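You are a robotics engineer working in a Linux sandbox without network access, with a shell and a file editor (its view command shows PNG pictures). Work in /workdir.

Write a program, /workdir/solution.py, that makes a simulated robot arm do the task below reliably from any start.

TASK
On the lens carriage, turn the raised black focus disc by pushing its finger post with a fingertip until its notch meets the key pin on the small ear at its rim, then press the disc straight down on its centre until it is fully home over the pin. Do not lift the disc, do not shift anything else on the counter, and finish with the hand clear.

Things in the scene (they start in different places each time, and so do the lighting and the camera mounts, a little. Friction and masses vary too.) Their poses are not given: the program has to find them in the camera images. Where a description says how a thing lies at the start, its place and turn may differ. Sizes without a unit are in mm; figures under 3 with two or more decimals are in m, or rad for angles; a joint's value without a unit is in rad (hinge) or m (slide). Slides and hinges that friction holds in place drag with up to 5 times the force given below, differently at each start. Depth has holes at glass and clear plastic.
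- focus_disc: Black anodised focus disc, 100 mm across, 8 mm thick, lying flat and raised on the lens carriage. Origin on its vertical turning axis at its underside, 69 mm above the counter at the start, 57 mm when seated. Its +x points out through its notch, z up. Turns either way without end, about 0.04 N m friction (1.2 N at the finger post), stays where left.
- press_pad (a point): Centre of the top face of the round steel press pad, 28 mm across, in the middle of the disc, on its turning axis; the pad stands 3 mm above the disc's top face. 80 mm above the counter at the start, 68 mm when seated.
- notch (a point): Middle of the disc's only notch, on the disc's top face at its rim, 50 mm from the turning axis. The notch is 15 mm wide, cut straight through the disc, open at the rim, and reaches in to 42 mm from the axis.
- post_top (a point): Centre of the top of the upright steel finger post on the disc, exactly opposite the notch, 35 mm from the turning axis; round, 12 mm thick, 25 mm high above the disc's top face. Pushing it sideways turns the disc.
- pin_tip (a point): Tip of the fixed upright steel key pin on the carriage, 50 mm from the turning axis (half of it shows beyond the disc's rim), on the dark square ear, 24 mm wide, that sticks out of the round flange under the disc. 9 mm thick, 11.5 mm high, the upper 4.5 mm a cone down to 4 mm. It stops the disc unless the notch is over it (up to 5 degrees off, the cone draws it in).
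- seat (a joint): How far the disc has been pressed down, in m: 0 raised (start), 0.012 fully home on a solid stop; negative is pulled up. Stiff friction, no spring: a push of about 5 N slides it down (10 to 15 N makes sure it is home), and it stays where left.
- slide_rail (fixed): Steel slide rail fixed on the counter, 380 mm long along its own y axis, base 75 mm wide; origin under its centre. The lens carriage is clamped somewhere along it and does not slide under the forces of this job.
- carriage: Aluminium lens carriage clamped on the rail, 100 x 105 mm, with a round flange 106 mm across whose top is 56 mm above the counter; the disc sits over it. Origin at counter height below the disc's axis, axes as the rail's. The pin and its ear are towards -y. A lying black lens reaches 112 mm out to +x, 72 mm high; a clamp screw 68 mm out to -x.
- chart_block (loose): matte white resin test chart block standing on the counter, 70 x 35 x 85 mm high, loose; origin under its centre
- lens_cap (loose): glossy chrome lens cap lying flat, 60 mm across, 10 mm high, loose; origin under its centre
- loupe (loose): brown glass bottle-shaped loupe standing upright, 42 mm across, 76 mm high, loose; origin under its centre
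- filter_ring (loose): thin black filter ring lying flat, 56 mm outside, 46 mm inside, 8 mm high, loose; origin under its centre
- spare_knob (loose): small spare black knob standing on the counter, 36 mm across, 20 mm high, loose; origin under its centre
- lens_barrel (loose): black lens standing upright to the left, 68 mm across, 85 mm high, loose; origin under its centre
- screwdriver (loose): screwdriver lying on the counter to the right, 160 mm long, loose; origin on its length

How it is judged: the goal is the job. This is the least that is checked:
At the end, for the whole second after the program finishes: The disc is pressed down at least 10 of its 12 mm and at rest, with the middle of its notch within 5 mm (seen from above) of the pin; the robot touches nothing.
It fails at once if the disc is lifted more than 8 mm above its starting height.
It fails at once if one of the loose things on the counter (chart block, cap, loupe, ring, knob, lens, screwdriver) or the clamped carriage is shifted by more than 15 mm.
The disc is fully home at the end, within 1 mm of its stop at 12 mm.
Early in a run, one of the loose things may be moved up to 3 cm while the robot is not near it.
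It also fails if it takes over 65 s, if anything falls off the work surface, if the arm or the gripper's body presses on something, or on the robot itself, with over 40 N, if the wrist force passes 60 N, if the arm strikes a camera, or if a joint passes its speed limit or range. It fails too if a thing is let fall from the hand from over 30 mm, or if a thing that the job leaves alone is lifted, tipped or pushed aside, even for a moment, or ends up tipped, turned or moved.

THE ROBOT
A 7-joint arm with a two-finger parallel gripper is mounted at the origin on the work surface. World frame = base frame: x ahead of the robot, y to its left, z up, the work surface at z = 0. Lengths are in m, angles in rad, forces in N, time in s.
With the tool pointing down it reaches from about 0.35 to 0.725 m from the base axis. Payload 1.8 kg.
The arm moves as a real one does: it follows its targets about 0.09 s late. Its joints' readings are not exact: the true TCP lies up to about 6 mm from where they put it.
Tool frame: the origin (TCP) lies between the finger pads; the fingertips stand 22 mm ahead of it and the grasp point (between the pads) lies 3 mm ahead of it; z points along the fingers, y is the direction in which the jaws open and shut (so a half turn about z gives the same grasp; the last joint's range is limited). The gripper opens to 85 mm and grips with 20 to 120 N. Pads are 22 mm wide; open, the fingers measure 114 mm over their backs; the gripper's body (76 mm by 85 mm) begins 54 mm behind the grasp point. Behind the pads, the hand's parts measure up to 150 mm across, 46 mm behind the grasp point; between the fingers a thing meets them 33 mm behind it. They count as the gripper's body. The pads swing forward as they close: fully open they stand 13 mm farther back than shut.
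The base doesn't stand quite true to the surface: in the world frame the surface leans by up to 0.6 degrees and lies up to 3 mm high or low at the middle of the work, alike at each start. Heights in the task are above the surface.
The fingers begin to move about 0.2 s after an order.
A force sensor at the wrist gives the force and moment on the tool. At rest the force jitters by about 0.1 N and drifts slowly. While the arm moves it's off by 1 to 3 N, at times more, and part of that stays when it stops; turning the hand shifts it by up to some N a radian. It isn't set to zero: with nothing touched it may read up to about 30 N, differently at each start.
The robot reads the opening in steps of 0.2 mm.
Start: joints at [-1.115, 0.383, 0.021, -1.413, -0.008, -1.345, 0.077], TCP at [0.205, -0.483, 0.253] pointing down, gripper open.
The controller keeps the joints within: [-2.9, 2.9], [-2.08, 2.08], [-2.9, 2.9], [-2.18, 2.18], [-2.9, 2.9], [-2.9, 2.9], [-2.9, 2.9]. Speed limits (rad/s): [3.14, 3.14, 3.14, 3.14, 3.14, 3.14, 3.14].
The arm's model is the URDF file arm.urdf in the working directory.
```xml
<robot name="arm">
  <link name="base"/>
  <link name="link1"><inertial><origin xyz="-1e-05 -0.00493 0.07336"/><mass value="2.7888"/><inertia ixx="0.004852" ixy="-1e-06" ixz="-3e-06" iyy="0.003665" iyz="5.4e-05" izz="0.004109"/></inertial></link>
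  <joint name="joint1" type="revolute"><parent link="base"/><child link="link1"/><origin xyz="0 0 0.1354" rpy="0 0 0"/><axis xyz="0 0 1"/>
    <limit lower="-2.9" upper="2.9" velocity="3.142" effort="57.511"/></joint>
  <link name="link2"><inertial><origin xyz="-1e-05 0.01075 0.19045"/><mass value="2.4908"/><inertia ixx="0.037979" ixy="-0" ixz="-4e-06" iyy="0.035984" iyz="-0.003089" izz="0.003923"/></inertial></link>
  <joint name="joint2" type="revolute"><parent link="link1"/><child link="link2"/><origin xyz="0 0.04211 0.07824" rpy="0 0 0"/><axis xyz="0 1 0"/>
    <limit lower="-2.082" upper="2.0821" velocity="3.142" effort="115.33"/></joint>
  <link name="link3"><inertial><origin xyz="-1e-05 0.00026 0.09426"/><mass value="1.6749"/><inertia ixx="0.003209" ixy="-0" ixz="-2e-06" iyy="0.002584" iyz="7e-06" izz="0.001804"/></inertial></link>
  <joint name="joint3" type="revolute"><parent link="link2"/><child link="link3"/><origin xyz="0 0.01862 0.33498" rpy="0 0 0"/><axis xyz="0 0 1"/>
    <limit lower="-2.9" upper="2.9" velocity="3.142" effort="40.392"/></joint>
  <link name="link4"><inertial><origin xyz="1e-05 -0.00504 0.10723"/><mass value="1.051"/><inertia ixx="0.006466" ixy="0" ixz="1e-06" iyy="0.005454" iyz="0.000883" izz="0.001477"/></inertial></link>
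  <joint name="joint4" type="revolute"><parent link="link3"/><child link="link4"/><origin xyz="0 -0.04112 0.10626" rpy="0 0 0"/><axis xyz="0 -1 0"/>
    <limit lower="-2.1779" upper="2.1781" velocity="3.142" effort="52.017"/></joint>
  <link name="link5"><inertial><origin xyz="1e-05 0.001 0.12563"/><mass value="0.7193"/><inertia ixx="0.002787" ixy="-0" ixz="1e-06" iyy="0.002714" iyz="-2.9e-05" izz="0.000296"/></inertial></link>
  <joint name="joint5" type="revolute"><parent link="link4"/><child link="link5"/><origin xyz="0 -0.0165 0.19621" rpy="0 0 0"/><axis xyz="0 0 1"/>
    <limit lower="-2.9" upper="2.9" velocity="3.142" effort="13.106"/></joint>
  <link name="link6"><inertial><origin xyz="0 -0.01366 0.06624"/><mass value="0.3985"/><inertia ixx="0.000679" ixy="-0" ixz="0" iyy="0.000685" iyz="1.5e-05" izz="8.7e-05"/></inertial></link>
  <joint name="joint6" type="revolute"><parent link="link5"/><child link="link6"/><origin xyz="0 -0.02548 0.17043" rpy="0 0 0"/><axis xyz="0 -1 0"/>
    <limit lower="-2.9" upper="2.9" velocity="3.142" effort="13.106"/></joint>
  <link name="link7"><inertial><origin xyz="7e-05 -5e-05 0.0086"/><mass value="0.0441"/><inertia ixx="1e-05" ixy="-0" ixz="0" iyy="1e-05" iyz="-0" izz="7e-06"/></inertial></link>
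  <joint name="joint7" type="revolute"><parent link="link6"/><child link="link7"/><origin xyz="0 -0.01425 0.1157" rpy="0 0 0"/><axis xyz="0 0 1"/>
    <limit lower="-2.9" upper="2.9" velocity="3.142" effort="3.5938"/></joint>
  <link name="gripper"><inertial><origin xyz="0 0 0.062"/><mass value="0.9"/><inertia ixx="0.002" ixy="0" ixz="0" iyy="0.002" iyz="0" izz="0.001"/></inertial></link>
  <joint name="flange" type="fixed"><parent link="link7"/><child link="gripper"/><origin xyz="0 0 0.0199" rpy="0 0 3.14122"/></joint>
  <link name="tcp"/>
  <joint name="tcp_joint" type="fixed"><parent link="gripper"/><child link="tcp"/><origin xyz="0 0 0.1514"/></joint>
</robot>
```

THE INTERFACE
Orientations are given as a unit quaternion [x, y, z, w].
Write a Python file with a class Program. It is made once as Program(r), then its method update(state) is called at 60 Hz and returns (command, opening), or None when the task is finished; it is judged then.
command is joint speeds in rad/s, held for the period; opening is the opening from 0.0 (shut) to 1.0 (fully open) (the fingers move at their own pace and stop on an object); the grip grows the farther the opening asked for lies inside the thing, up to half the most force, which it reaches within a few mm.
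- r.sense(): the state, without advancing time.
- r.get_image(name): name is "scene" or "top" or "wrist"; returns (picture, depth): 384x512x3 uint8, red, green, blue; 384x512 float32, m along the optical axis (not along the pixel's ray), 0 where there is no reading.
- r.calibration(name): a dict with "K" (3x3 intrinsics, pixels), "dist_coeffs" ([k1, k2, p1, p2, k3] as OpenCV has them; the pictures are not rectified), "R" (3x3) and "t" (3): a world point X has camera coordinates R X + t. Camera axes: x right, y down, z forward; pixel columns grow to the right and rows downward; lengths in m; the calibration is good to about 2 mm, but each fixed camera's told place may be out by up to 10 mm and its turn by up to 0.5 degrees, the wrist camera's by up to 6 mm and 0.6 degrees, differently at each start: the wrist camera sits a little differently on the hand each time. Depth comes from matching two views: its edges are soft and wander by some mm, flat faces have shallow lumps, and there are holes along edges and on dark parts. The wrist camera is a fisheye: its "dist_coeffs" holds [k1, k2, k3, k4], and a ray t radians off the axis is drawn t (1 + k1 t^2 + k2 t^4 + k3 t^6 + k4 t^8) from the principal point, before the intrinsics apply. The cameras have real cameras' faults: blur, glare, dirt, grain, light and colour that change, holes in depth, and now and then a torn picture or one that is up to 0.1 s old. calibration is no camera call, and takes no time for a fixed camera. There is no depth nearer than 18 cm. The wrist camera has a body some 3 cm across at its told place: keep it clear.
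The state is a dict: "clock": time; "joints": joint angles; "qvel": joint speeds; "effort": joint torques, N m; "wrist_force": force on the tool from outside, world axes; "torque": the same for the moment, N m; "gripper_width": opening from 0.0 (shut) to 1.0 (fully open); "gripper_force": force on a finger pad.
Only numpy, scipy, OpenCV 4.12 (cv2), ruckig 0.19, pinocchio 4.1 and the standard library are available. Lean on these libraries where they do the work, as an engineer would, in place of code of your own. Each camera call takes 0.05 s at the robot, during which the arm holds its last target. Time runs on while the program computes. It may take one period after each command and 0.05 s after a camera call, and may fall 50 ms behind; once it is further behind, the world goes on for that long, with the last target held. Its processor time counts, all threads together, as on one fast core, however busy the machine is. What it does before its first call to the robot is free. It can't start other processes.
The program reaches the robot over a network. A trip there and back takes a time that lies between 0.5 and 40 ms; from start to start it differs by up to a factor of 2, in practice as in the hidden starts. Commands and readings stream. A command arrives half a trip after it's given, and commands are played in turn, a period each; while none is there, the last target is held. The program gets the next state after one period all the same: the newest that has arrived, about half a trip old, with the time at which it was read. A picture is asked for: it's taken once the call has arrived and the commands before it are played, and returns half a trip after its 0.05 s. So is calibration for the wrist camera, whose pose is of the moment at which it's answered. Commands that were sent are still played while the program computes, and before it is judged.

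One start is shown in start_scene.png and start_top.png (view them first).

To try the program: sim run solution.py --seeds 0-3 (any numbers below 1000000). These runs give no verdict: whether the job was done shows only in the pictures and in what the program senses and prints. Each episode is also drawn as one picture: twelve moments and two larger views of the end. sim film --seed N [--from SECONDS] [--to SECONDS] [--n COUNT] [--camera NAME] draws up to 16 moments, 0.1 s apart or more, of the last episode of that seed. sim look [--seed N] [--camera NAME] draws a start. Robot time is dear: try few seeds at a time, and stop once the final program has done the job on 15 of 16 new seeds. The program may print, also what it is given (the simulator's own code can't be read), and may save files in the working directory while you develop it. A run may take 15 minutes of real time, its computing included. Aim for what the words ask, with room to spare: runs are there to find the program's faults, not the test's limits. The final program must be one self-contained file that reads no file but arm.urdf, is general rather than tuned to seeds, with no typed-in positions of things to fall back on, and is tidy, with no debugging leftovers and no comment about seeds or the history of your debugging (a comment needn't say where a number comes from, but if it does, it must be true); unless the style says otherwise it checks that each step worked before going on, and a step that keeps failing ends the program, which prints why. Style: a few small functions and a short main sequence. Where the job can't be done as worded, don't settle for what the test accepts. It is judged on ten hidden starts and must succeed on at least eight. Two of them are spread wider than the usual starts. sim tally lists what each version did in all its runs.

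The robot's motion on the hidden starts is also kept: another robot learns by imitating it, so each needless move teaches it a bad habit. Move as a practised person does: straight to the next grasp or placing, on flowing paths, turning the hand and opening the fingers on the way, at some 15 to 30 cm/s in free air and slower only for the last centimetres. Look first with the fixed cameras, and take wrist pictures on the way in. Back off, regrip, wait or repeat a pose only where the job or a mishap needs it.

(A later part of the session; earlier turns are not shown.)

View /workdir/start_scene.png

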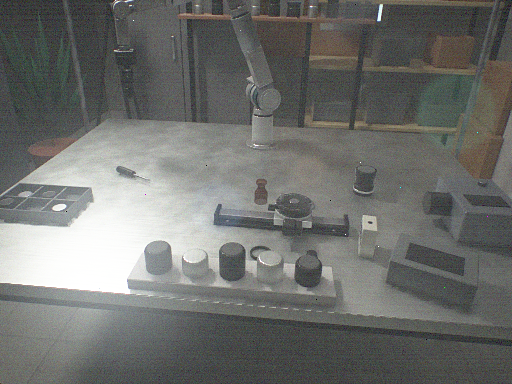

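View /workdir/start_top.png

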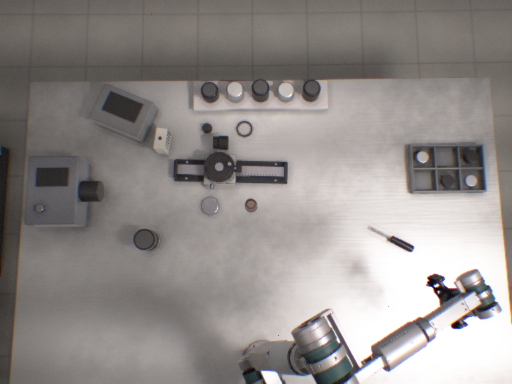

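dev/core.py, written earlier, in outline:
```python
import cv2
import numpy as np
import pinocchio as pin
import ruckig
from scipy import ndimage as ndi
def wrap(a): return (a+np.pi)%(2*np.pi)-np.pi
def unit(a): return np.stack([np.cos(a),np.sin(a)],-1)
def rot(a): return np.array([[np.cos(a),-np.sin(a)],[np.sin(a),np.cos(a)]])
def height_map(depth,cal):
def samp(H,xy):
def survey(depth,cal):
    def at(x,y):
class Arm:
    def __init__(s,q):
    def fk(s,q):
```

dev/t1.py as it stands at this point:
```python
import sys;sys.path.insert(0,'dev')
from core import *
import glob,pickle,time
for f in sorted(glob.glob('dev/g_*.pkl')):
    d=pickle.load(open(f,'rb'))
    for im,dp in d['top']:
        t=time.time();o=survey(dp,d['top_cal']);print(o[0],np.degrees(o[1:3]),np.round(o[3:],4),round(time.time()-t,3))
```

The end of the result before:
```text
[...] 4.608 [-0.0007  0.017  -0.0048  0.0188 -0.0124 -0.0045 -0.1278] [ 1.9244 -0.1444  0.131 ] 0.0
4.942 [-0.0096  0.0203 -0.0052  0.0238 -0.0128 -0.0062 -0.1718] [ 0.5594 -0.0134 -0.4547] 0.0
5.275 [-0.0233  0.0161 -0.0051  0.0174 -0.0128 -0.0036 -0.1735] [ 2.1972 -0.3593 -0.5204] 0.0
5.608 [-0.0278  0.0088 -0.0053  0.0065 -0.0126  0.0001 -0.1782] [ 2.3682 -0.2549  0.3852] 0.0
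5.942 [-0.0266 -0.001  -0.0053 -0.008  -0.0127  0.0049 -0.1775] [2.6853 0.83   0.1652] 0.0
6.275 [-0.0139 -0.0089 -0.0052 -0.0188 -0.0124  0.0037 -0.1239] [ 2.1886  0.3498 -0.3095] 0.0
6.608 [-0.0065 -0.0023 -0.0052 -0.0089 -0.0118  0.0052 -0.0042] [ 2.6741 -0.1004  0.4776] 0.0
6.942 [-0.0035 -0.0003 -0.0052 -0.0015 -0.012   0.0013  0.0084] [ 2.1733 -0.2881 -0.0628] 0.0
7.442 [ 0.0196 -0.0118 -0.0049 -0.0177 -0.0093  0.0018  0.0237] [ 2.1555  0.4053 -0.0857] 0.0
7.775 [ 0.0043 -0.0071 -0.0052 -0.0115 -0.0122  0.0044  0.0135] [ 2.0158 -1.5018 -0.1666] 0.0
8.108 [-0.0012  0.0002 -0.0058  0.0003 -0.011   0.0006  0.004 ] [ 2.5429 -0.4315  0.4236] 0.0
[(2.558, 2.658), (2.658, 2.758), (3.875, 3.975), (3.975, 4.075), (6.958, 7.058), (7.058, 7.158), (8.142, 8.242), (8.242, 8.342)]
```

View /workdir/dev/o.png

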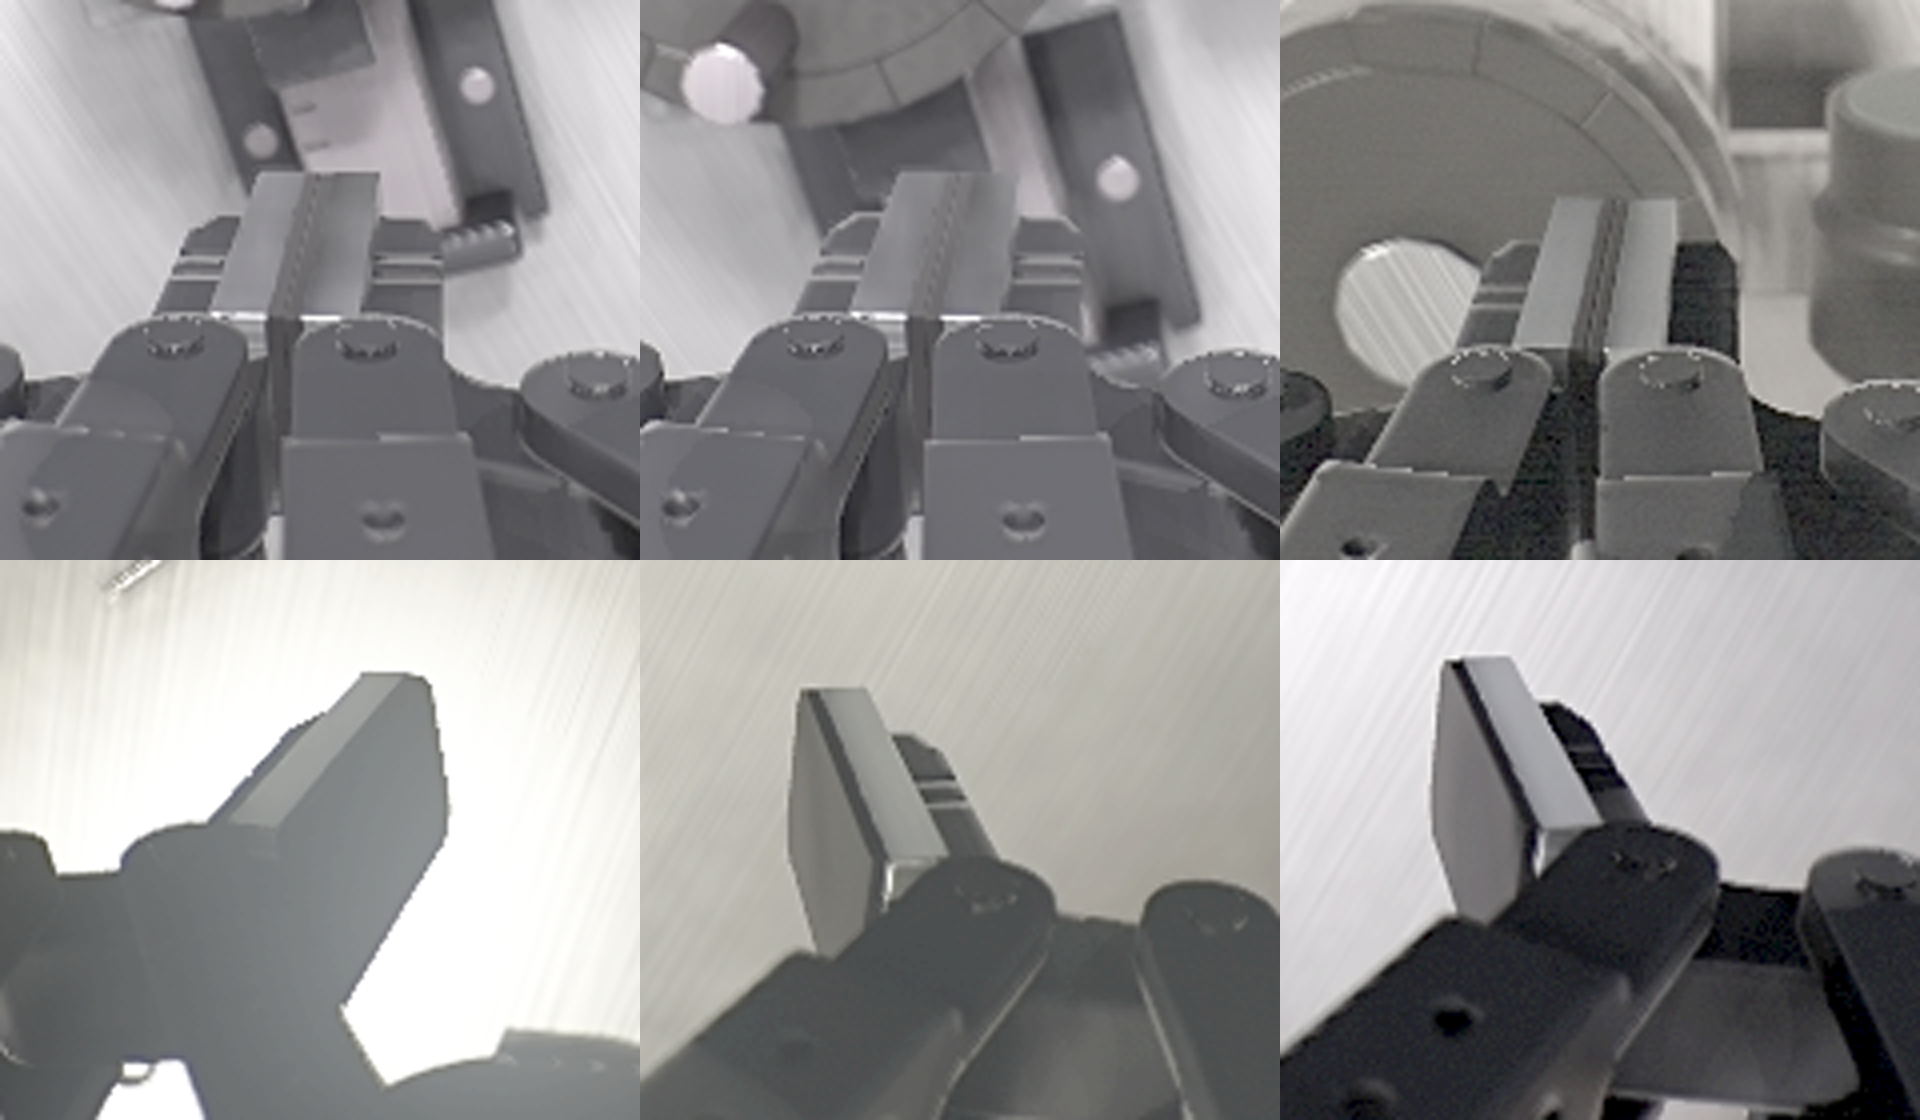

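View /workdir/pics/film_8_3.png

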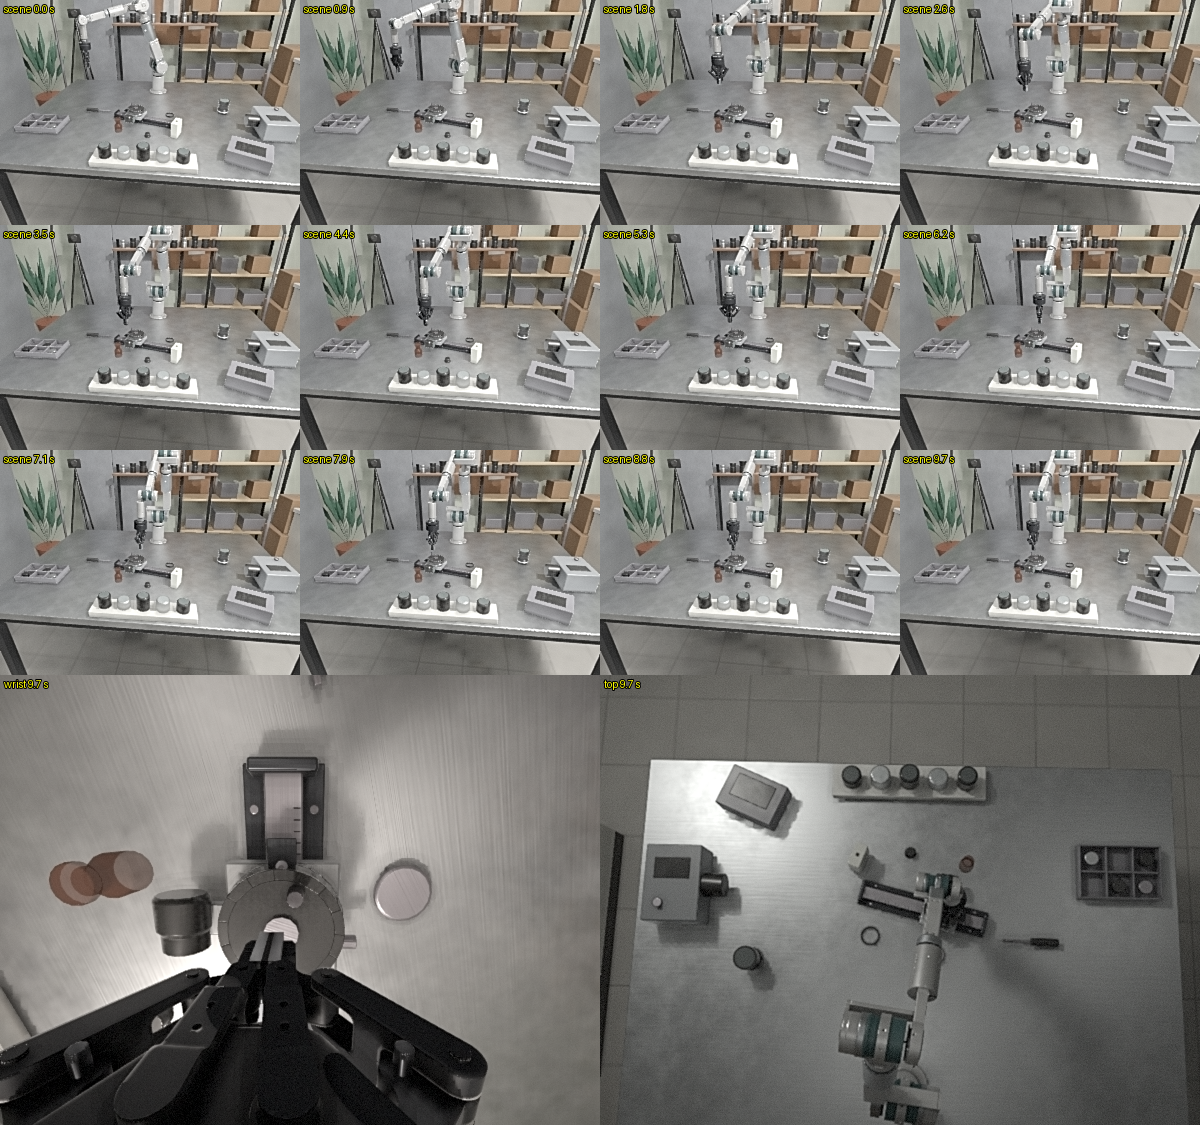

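```bash
cd /workdir; cat > dev/vis.py <<'E'
from core import *
from scipy.spatial.transform import Rotation

def project(cal,pts):
    r=np.hypot(pts[...,0],pts[...,1])+1e-9
    t=np.arctan2(r,pts[...,2])
    k=t*np.polyval(np.r_[cal['dist_coeffs'][::-1],1],t*t)/r
    return pts[...,:2]*k[...,None]*np.diag(cal['K'])[:2]+cal['K'][:2,2]

class View:
    def __init__(s,im,cal,pose):
        g=cv2.GaussianBlur(im.astype(np.float32).mean(2),(0,0),.9)
        s.grad=np.dstack([cv2.Sobel(g,-1,1,0),cv2.Sobel(g,-1,0,1)])/(8*cv2.blur(g,(15,15))+40)[...,None]
        s.cal,s.pose=cal,pose
    def px(s,pts): return project(s.cal,(pts-s.pose[:3,3])@s.pose[:3,:3])
    def edges(s,pts,tan):
        p=s.px(pts); d=s.px(pts+1e-4*tan)-p
        return p,d[...,::-1]*[1,-1]/np.linalg.norm(d,axis=-1,keepdims=True)
    def slope(s,p,n):
        g=cv2.remap(s.grad,p.astype(np.float32),None,cv2.INTER_LINEAR)
        return g[...,0]*n[...,0]+g[...,1]*n[...,1], g[...,0]*n[...,1]-g[...,1]*n[...,0]
def seg(a,b,n):
    a,b=np.array(a,float),np.array(b,float)
    return np.c_[np.linspace(a,b,n+2)[1:-1],np.tile((b-a)/np.linalg.norm(b-a),(n,1))]
def pads(X=.011,Y=.0425,Z=.009,TH=.0065):
    o=[]
    for sg in (-1,1):
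        o+=[seg([X,sg*Y,Z],[X,sg*(Y+TH),Z],8),seg([X,sg*Y,Z],[-X,sg*Y,Z],16),seg([-X,sg*Y,Z],[-X,sg*Y,Z-.03],16),seg([X,sg*(Y+TH),Z],[X,sg*(Y+TH),Z-.012],8)]
    return np.vstack(o)
E
cat > dev/t2.py <<'E'
import sys;sys.path.insert(0,'dev')
from vis import *
import glob,pickle
arm=Arm(np.zeros(7));rows=[]
for f in sorted(glob.glob('dev/g_*.pkl')):
    d=pickle.load(open(f,'rb'));c=d['wrist_cal'];C=np.eye(4);C[:3,:3]=c['R'].T;C[:3,3]=-c['R'].T@c['t']
    M=np.linalg.inv(arm.fk(d['state']['joints']))@C
    im=d['wrist'][0][0];v=View(im,c,M)
    p=v.px(pads()[:,:3])
    o=cv2.resize((255*(im[...,::-1]/im.max())**.6).astype(np.uint8),None,fx=4,fy=4,interpolation=cv2.INTER_CUBIC)
    for q in p: cv2.circle(o,tuple(((q+.5)*4).astype(int)),1,(0,0,255),-1)
    rows.append(o[215*4:330*4,50*4:400*4])
cv2.imwrite('dev/o.png',np.vstack(rows))
E
python3 dev/t2.py
```

View /workdir/dev/o.png

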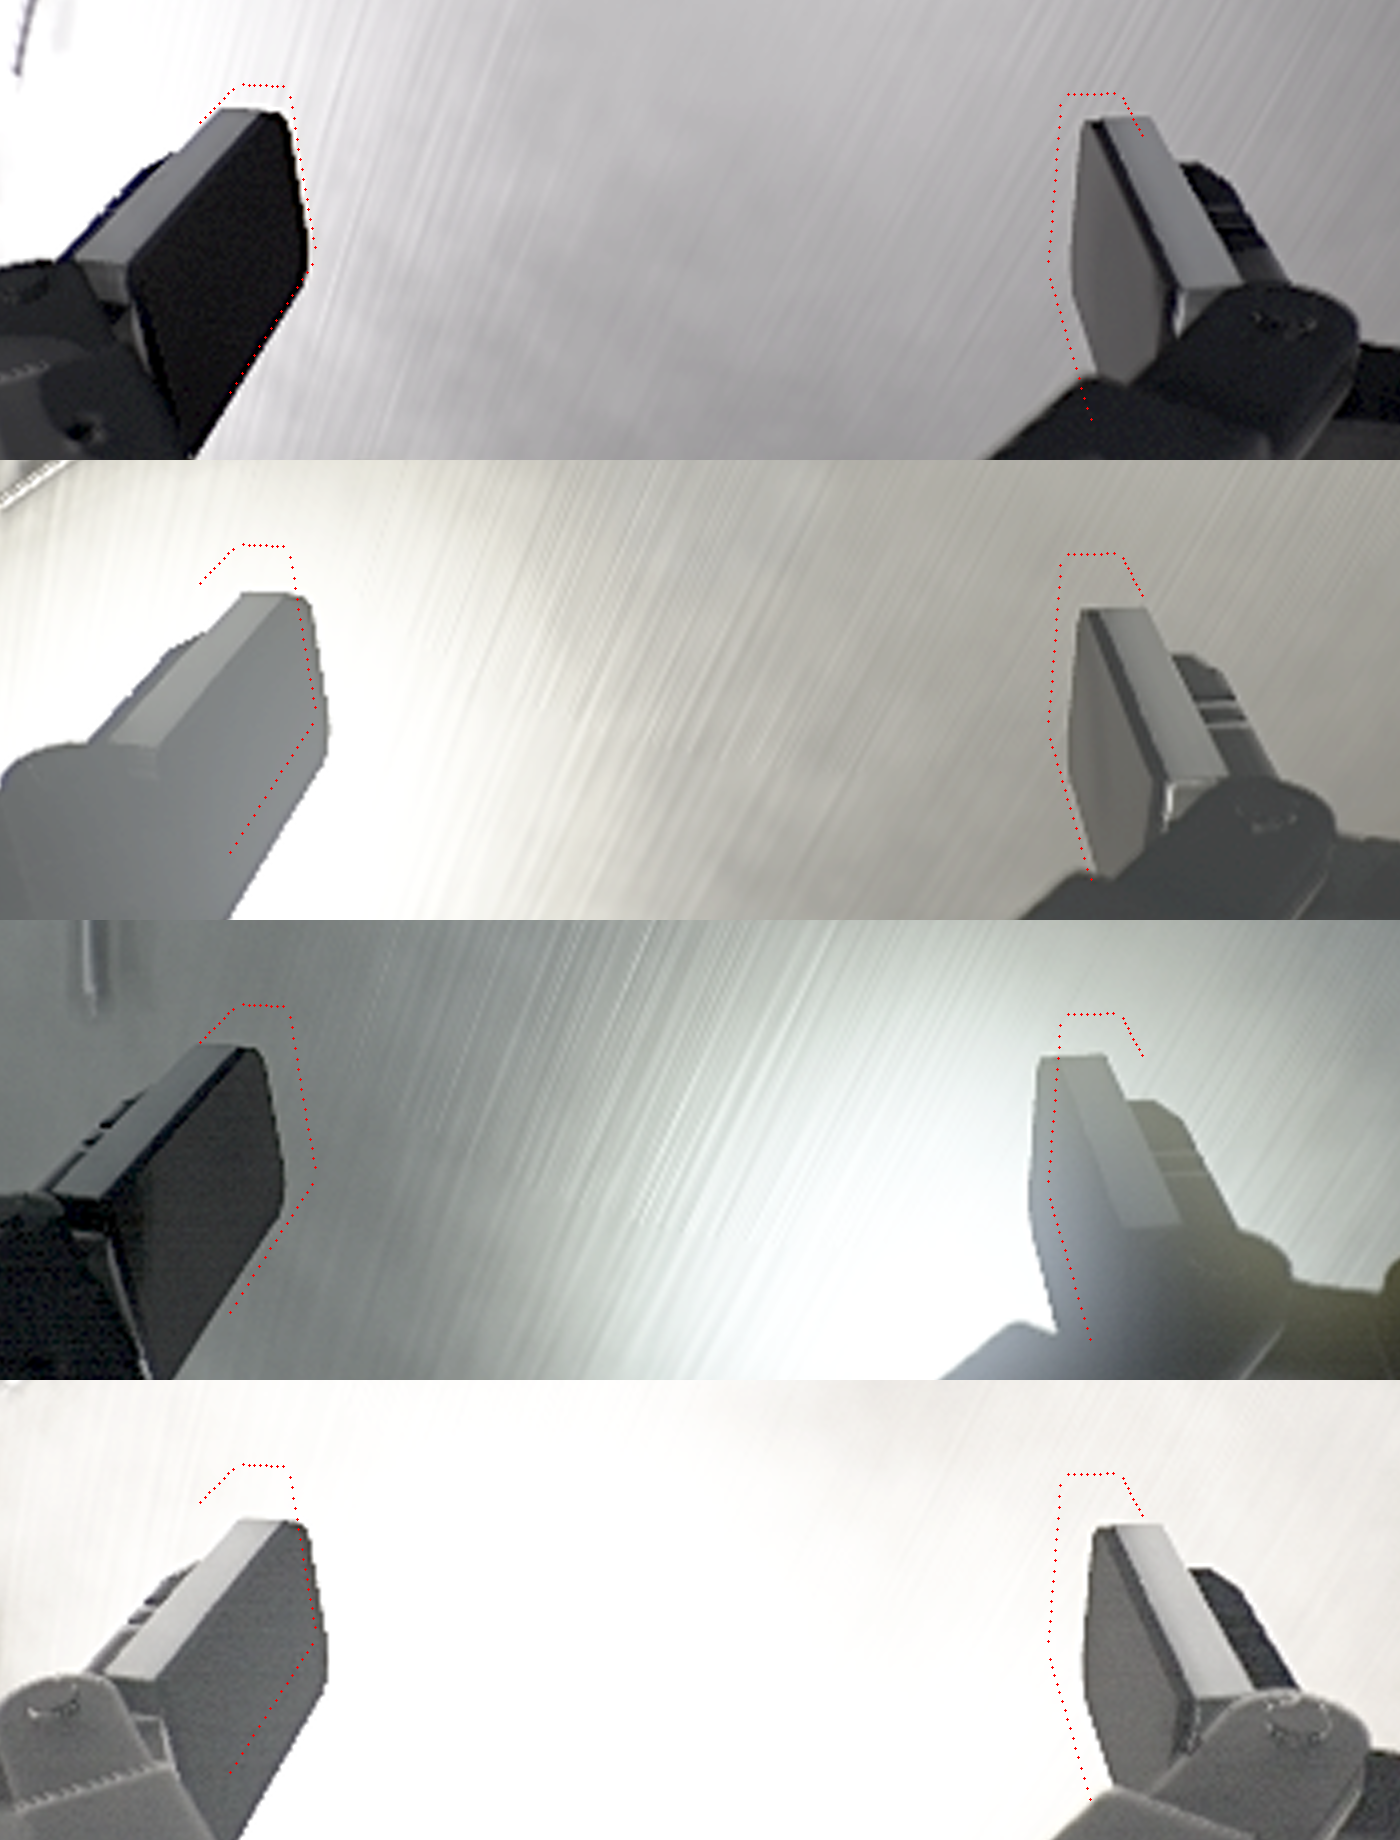

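```bash
cd /workdir; cat > dev/vis.py <<'E'
from core import *
from scipy.spatial.transform import Rotation

DISC_R,DISC_T,PAD_R,PAD_H,POST_AT,POST_R,POST_H=.05,.008,.014,.003,.035,.006,.025
def grid(*axes): return np.stack(np.meshgrid(*axes,indexing='ij'),-1).reshape(-1,len(axes))
def line(a,b,n):
    pts=np.linspace(a,b,n+2)[1:-1]
    return np.c_[pts,np.tile(np.subtract(b,a)/np.linalg.norm(np.subtract(b,a)),(n,1))]
def circle(x,z,r,ang,turn=1):
    return np.c_[[x,0]+r*unit(ang),z+0*ang,turn*unit(ang+np.pi/2),0*ang]
def placed(model,poses):
    p=np.atleast_2d(poses).astype(np.float32); m=model.astype(np.float32)
    c,s=np.cos(p[:,3:]),np.sin(p[:,3:])
    def turned(v): return np.stack(np.broadcast_arrays(c*v[:,0]-s*v[:,1],s*v[:,0]+c*v[:,1],v[:,2]),-1)
    return turned(m[:,:3])+p[:,None,:3],turned(m[:,3:])
class View:
    def __init__(s,im,cal,pose):
        g=cv2.GaussianBlur(im.astype(np.float32).mean(2),(0,0),.9)
        s.grad=np.dstack([cv2.Sobel(g,-1,1,0),cv2.Sobel(g,-1,0,1)])/(8*cv2.blur(g,(15,15))+40)[...,None]
        s.cal,s.pose=cal,pose
    def px(s,pts):
        p=(pts-s.pose[:3,3])@s.pose[:3,:3]
        r=np.hypot(p[...,0],p[...,1])+1e-9
        t=np.arctan2(r,p[...,2])
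        k=t*np.polyval(np.r_[s.cal['dist_coeffs'][::-1],1],t*t)/r
        return p[...,:2]*k[...,None]*np.diag(s.cal['K'])[:2]+s.cal['K'][:2,2]
    def edges(s,model,poses):
        pts,tan=placed(model,poses)
        p=s.px(pts); d=s.px(pts+5e-4*tan)-p
        return p,d[...,::-1]*[-1,1]/np.linalg.norm(d,axis=-1,keepdims=True)
    def contrast(s,p,n):
        g=cv2.remap(s.grad,p.astype(np.float32),None,cv2.INTER_LINEAR)
        across=g[...,0]*n[...,0]+g[...,1]*n[...,1]; along=g[...,0]*n[...,1]-g[...,1]*n[...,0]
        return np.maximum(np.maximum(across,-.3*across)-abs(along),0)
    def scores(s,model,poses):
        c=s.contrast(*s.edges(model,poses))
        return (c/(c+.04)).mean(1)
    def refine(s,model,pose,reaches=(3,2,1.5),free=(0,1,2,3)):
        pose=np.array(pose,float); E=np.diag([1e-3,1e-3,1e-3,.02])[list(free)]
        for reach in reaches:
            p,n=s.edges(model,pose+np.vstack([np.zeros(4),E]))
            J=((p[1:]-p[0])*n[0]).sum(-1).T
            off=np.arange(-reach,reach+.1,.25)
            c=s.contrast(p[0,:,None]+off[:,None]*n[0,:,None],n[0,:,None])
            pk=c.max(1); w=np.maximum(c-.7*pk[:,None],0)+1e-9
            res=w@off/w.sum(1); w0=pk/(pk+.04)*(abs(off[c.argmax(1)])<reach)
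            x=np.zeros(len(E))
            for k in (2,1,.5,.5):
                w=w0/(1+((res-J@x)/k)**2)
                x=np.linalg.solve(J.T*w@J+.05*np.eye(len(E)),J.T*w@res)
            pose+=x@E
        return pose,s.scores(model,pose)[0]
def pads(X=.011,Y=.0425,Z=.009,TH=.0075):
    o=[]
    for sg in (-1,1):
        c=[[X,sg*(Y+TH),Z-.012],[X,sg*(Y+TH),Z],[X,sg*Y,Z],[-X,sg*Y,Z],[-X,sg*Y,Z-.02]]
        ns=[6,10,12,12]
        if sg>0: c,ns=c[::-1],ns[::-1]
        o+=[line(a,b,n) for a,b,n in zip(c,c[1:],ns)]
    return np.vstack(o)
def calibrate(im,cal,M,model=None):
    model=pads() if model is None else model
    v=View(im,cal,M)
    ray=np.array([0,0,.009])-M[:3,3]; ray/=np.linalg.norm(ray)
    st=np.arange(-.009,.0091,.00075)
    H=np.c_[grid(st,st,[-.004,0,.004])@np.array([[1,0,0],[0,1,0],ray]),np.zeros(len(st)**2*3)]
    p,sc=v.refine(model,H[v.scores(model[::2],H).argmax()])
    S=np.eye(4);S[:2,:2]=rot(p[3]);S[:3,3]=p[:3]
    return np.linalg.inv(S)@M,p,sc
def hidden(view,hand,pts):
    cam=(view.pose[:3,3]-hand[:3,3])@hand[:3,:3]
    d=(pts-hand[:3,3])@hand[:3,:3]-cam
    hit=cam+d*((.011-cam[0])/np.minimum(d[:,:1],-1e-6))
    return hit[:,2]<np.interp(abs(hit[:,1]),[.009,.0095,.016,.02,.05],[.025,.002,.002,-.022,-.024])
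def disc_model(view,pose):
    a=np.linspace(-np.pi,np.pi,72,endpoint=False)
    cam=(view.pose[:2,3]-pose[:2])@rot(pose[3])
    rim=circle(0,-DISC_T*(unit(a)@cam>DISC_R),DISC_R,a)
    pad=circle(0,PAD_H,PAD_R,a[::2],-1)
    post=circle(-POST_AT,POST_H,POST_R,a[::3],-1)
    notch=np.vstack([line([.0495,-.0075,0],[.042,-.0075,0],4),line([.042,-.0075,0],[.042,.0075,0],6),line([.042,.0075,0],[.0495,.0075,0],4)])
    return np.vstack([rim,pad]),np.vstack([post,notch])
def visible(view,hand,model,pose): return model[~hidden(view,hand,placed(model,pose)[0][0])]
def draw(im,v,model,p,box=None,z=3):
    o=cv2.resize((255*(im[...,::-1]/im.max())**.6).astype(np.uint8),None,fx=z,fy=z,interpolation=cv2.INTER_CUBIC)
    for q in v.edges(model,p)[0][0]: cv2.circle(o,tuple(((q+.5)*z).astype(int)),1,(0,0,255),-1)
    return o if box is None else o[box[0]*z:box[1]*z,box[2]*z:box[3]*z]
def find_disc(v,hand,guess,reach):
    rnd,marks=disc_model(v,guess)
    st=np.arange(-reach,reach+1e-6,.0015)
    H=guess+grid(st,st,[0],[0])
    H=H[v.scores(visible(v,hand,rnd,guess)[::2],H).argmax()]+grid([-.0015,0,.0015],[-.0015,0,.0015],np.arange(-.012,.0121,.003),[0])
    p=H[v.scores(rnd,H).argmax()]
    rnd=visible(v,hand,disc_model(v,p)[0],p)
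    p,s1=v.refine(rnd,p,free=(0,1,2))
    H=p+grid([0],[0],[0],np.radians(np.arange(0,360,1.5)))
    sc=v.scores(marks,H); p=H[sc.argmax()]
    rnd,marks=[visible(v,hand,m,p) for m in disc_model(v,p)]
    m=np.vstack([rnd,marks])
    p,_=v.refine(m,p,(2,1.5))
    return p,m,s1,v.scores(marks,p)[0] if len(marks) else 0
E
cat > dev/t3.py <<'E'
import sys;sys.path.insert(0,'dev')
from vis import *
import glob,pickle,time
np.set_printoptions(precision=2,suppress=True,linewidth=150)
arm=Arm(np.zeros(7));rows=[]
for f,e in zip(sorted(glob.glob('dev/g_*.pkl')),('e_492_-106','e_548_64','e_480_113','e_558_13')):
    d=pickle.load(open(f,'rb'));c=d['wrist_cal'];C=np.eye(4);C[:3,:3]=c['R'].T;C[:3,3]=-c['R'].T@c['t']
    M0=np.linalg.inv(arm.fk(d['state']['joints']))@C
    for im,_ in d['wrist']:
        t=time.time();M,p,sc=calibrate(im,c,M0);print('mount',p*[1e3,1e3,1e3,57.3],sc,time.time()-t)
    E=pickle.load(open('dev/%s.pkl'%e,'rb'));cc,yaw,post=E['est'];print(cc*1e3,np.degrees([yaw,wrap(post+np.pi)]))
    row=[]
    for k,P in enumerate(E['pics']):
        t=time.time();v=View(P['im'],c,P['T']@M)
        p,m,s1,s2=find_disc(v,P['T'],np.r_[cc,.077,post+np.pi],.027);p[3]=wrap(p[3])
        print(P['tag'],p*[1e3,1e3,1e3,57.3],np.array([s1,s2,time.time()-t]))
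        if k%2: row.append(draw(P['im'],v,m,p,(50,310,80,330),2))
    rows.append(np.hstack(row))
cv2.imwrite('dev/o.png',np.vstack(rows))
E
OMP_NUM_THREADS=1 python3 dev/t3.py
```

View /workdir/dev/o.png

```text
mount [-0.63  1.37 -4.81 -0.06] 0.4646427863079271 0.060956478118896484
mount [-0.64  1.38 -4.8  -0.07] 0.46532325205092384 0.04637718200683594
mount [-0.64  1.38 -4.8  -0.07] 0.46297449519989176 0.036771535873413086
[ 491.5 -106.5] [-14.  61.]
hi [ 491.81 -101.37   70.94   56.79] [0.7  0.81 0.05]
hi [ 491.82 -101.27   70.99   56.85] [0.7  0.82 0.06]
lo [ 491.63 -101.15   71.49   56.72] [0.71 0.67 0.05]
lo [ 491.73 -101.06   71.56   56.82] [0.71 0.66 0.05]
end [ 492.72 -102.03   72.09   57.04] [0.66 0.76 0.04]
end [ 492.62 -102.22   71.66   57.22] [0.67 0.76 0.05]
mid [ 492.27 -102.12   71.31   57.78] [0.66 0.48 0.04]
mid [ 492.45 -101.18   71.03   58.2 ] [0.65 0.47 0.03]
mount [-5.43  2.09 -1.14  0.37] 0.39390725172187513 0.035759687423706055
mount [-5.43  2.09 -1.14  0.37] 0.39379467809396057 0.027723312377929688
mount [-5.42  2.09 -1.16  0.37] 0.39055198515498313 0.029031753540039062
[548.5  64.5] [  1. 159.]
hi [536.33  63.71  69.17 154.84] [0.52 0.85 0.03]
hi [536.58  63.35  70.55 155.05] [0.55 0.85 0.03]
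lo [537.62  60.82  75.76 155.94] [0.47 0.82 0.03]
lo [534.32  68.1   63.62 152.63] [0.57 0.84 0.03]
end [535.85  63.66  70.48 154.28] [0.73 0.55 0.03]
end [535.69  63.54  69.94 154.39] [0.73 0.55 0.03]
mid [536.3   64.21  70.76 154.28] [0.75 0.69 0.03]
mid [536.61  63.38  71.44 154.27] [0.77 0.69 0.03]
mount [-3.6  -2.76 -2.8  -0.03] 0.37110833666064474 0.03270888328552246
mount [-3.6  -2.78 -2.81 -0.01] 0.369732151621004 0.031944990158081055
mount [-3.58 -2.76 -2.83 -0.03] 0.36931270264221794 0.02909541130065918
[479.5 112.5] [ 39. 115.]
hi [487.1   91.88  71.48 105.84] [0.66 0.66 0.04]
hi [487.03  92.06  71.58 105.77] [0.65 0.67 0.04]
lo [486.42  91.8   71.39 104.18] [0.68 0.49 0.04]
lo [486.37  91.88  71.38 104.12] [0.68 0.49 0.04]
end [488.76  92.31  73.37 106.25] [0.7  0.78 0.04]
end [488.69  92.14  73.24 106.3 ] [0.7  0.79 0.04]
mid [488.48  91.46  73.   105.9 ] [0.71 0.83 0.03]
mid [488.2   92.22  73.03 106.6 ] [0.7  0.8  0.03]
mount [-4.15  3.08 -4.24 -0.38] 0.4436694791778882 0.03016495704650879
mount [-4.18  3.06 -4.22 -0.37] 0.43959292503070957 0.03246712684631348
mount [-4.16  3.08 -4.23 -0.39] 0.4417315154182651 0.02815723419189453
[557.5  13.5] [ -23. -174.]
hi [ 549.78   13.89   67.7  -179.72] [0.77 0.86 0.03]
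hi [ 549.81   14.17   67.71 -179.55] [0.77 0.86 0.04]
lo [ 549.88   13.24   69.29 -179.3 ] [0.59 0.85 0.03]
lo [ 549.03   14.31   67.83 -179.86] [0.73 0.84 0.03]
end [ 550.43   12.58   71.94 -169.52] [0.69 0.45 0.03]
end [ 550.18   12.43   71.74 -171.05] [0.69 0.47 0.03]
mid [ 550.56   12.66   71.49 -177.96] [0.77 0.71 0.04]
mid [ 550.59   11.5    71.26 -178.55] [0.77 0.69 0.03]
```

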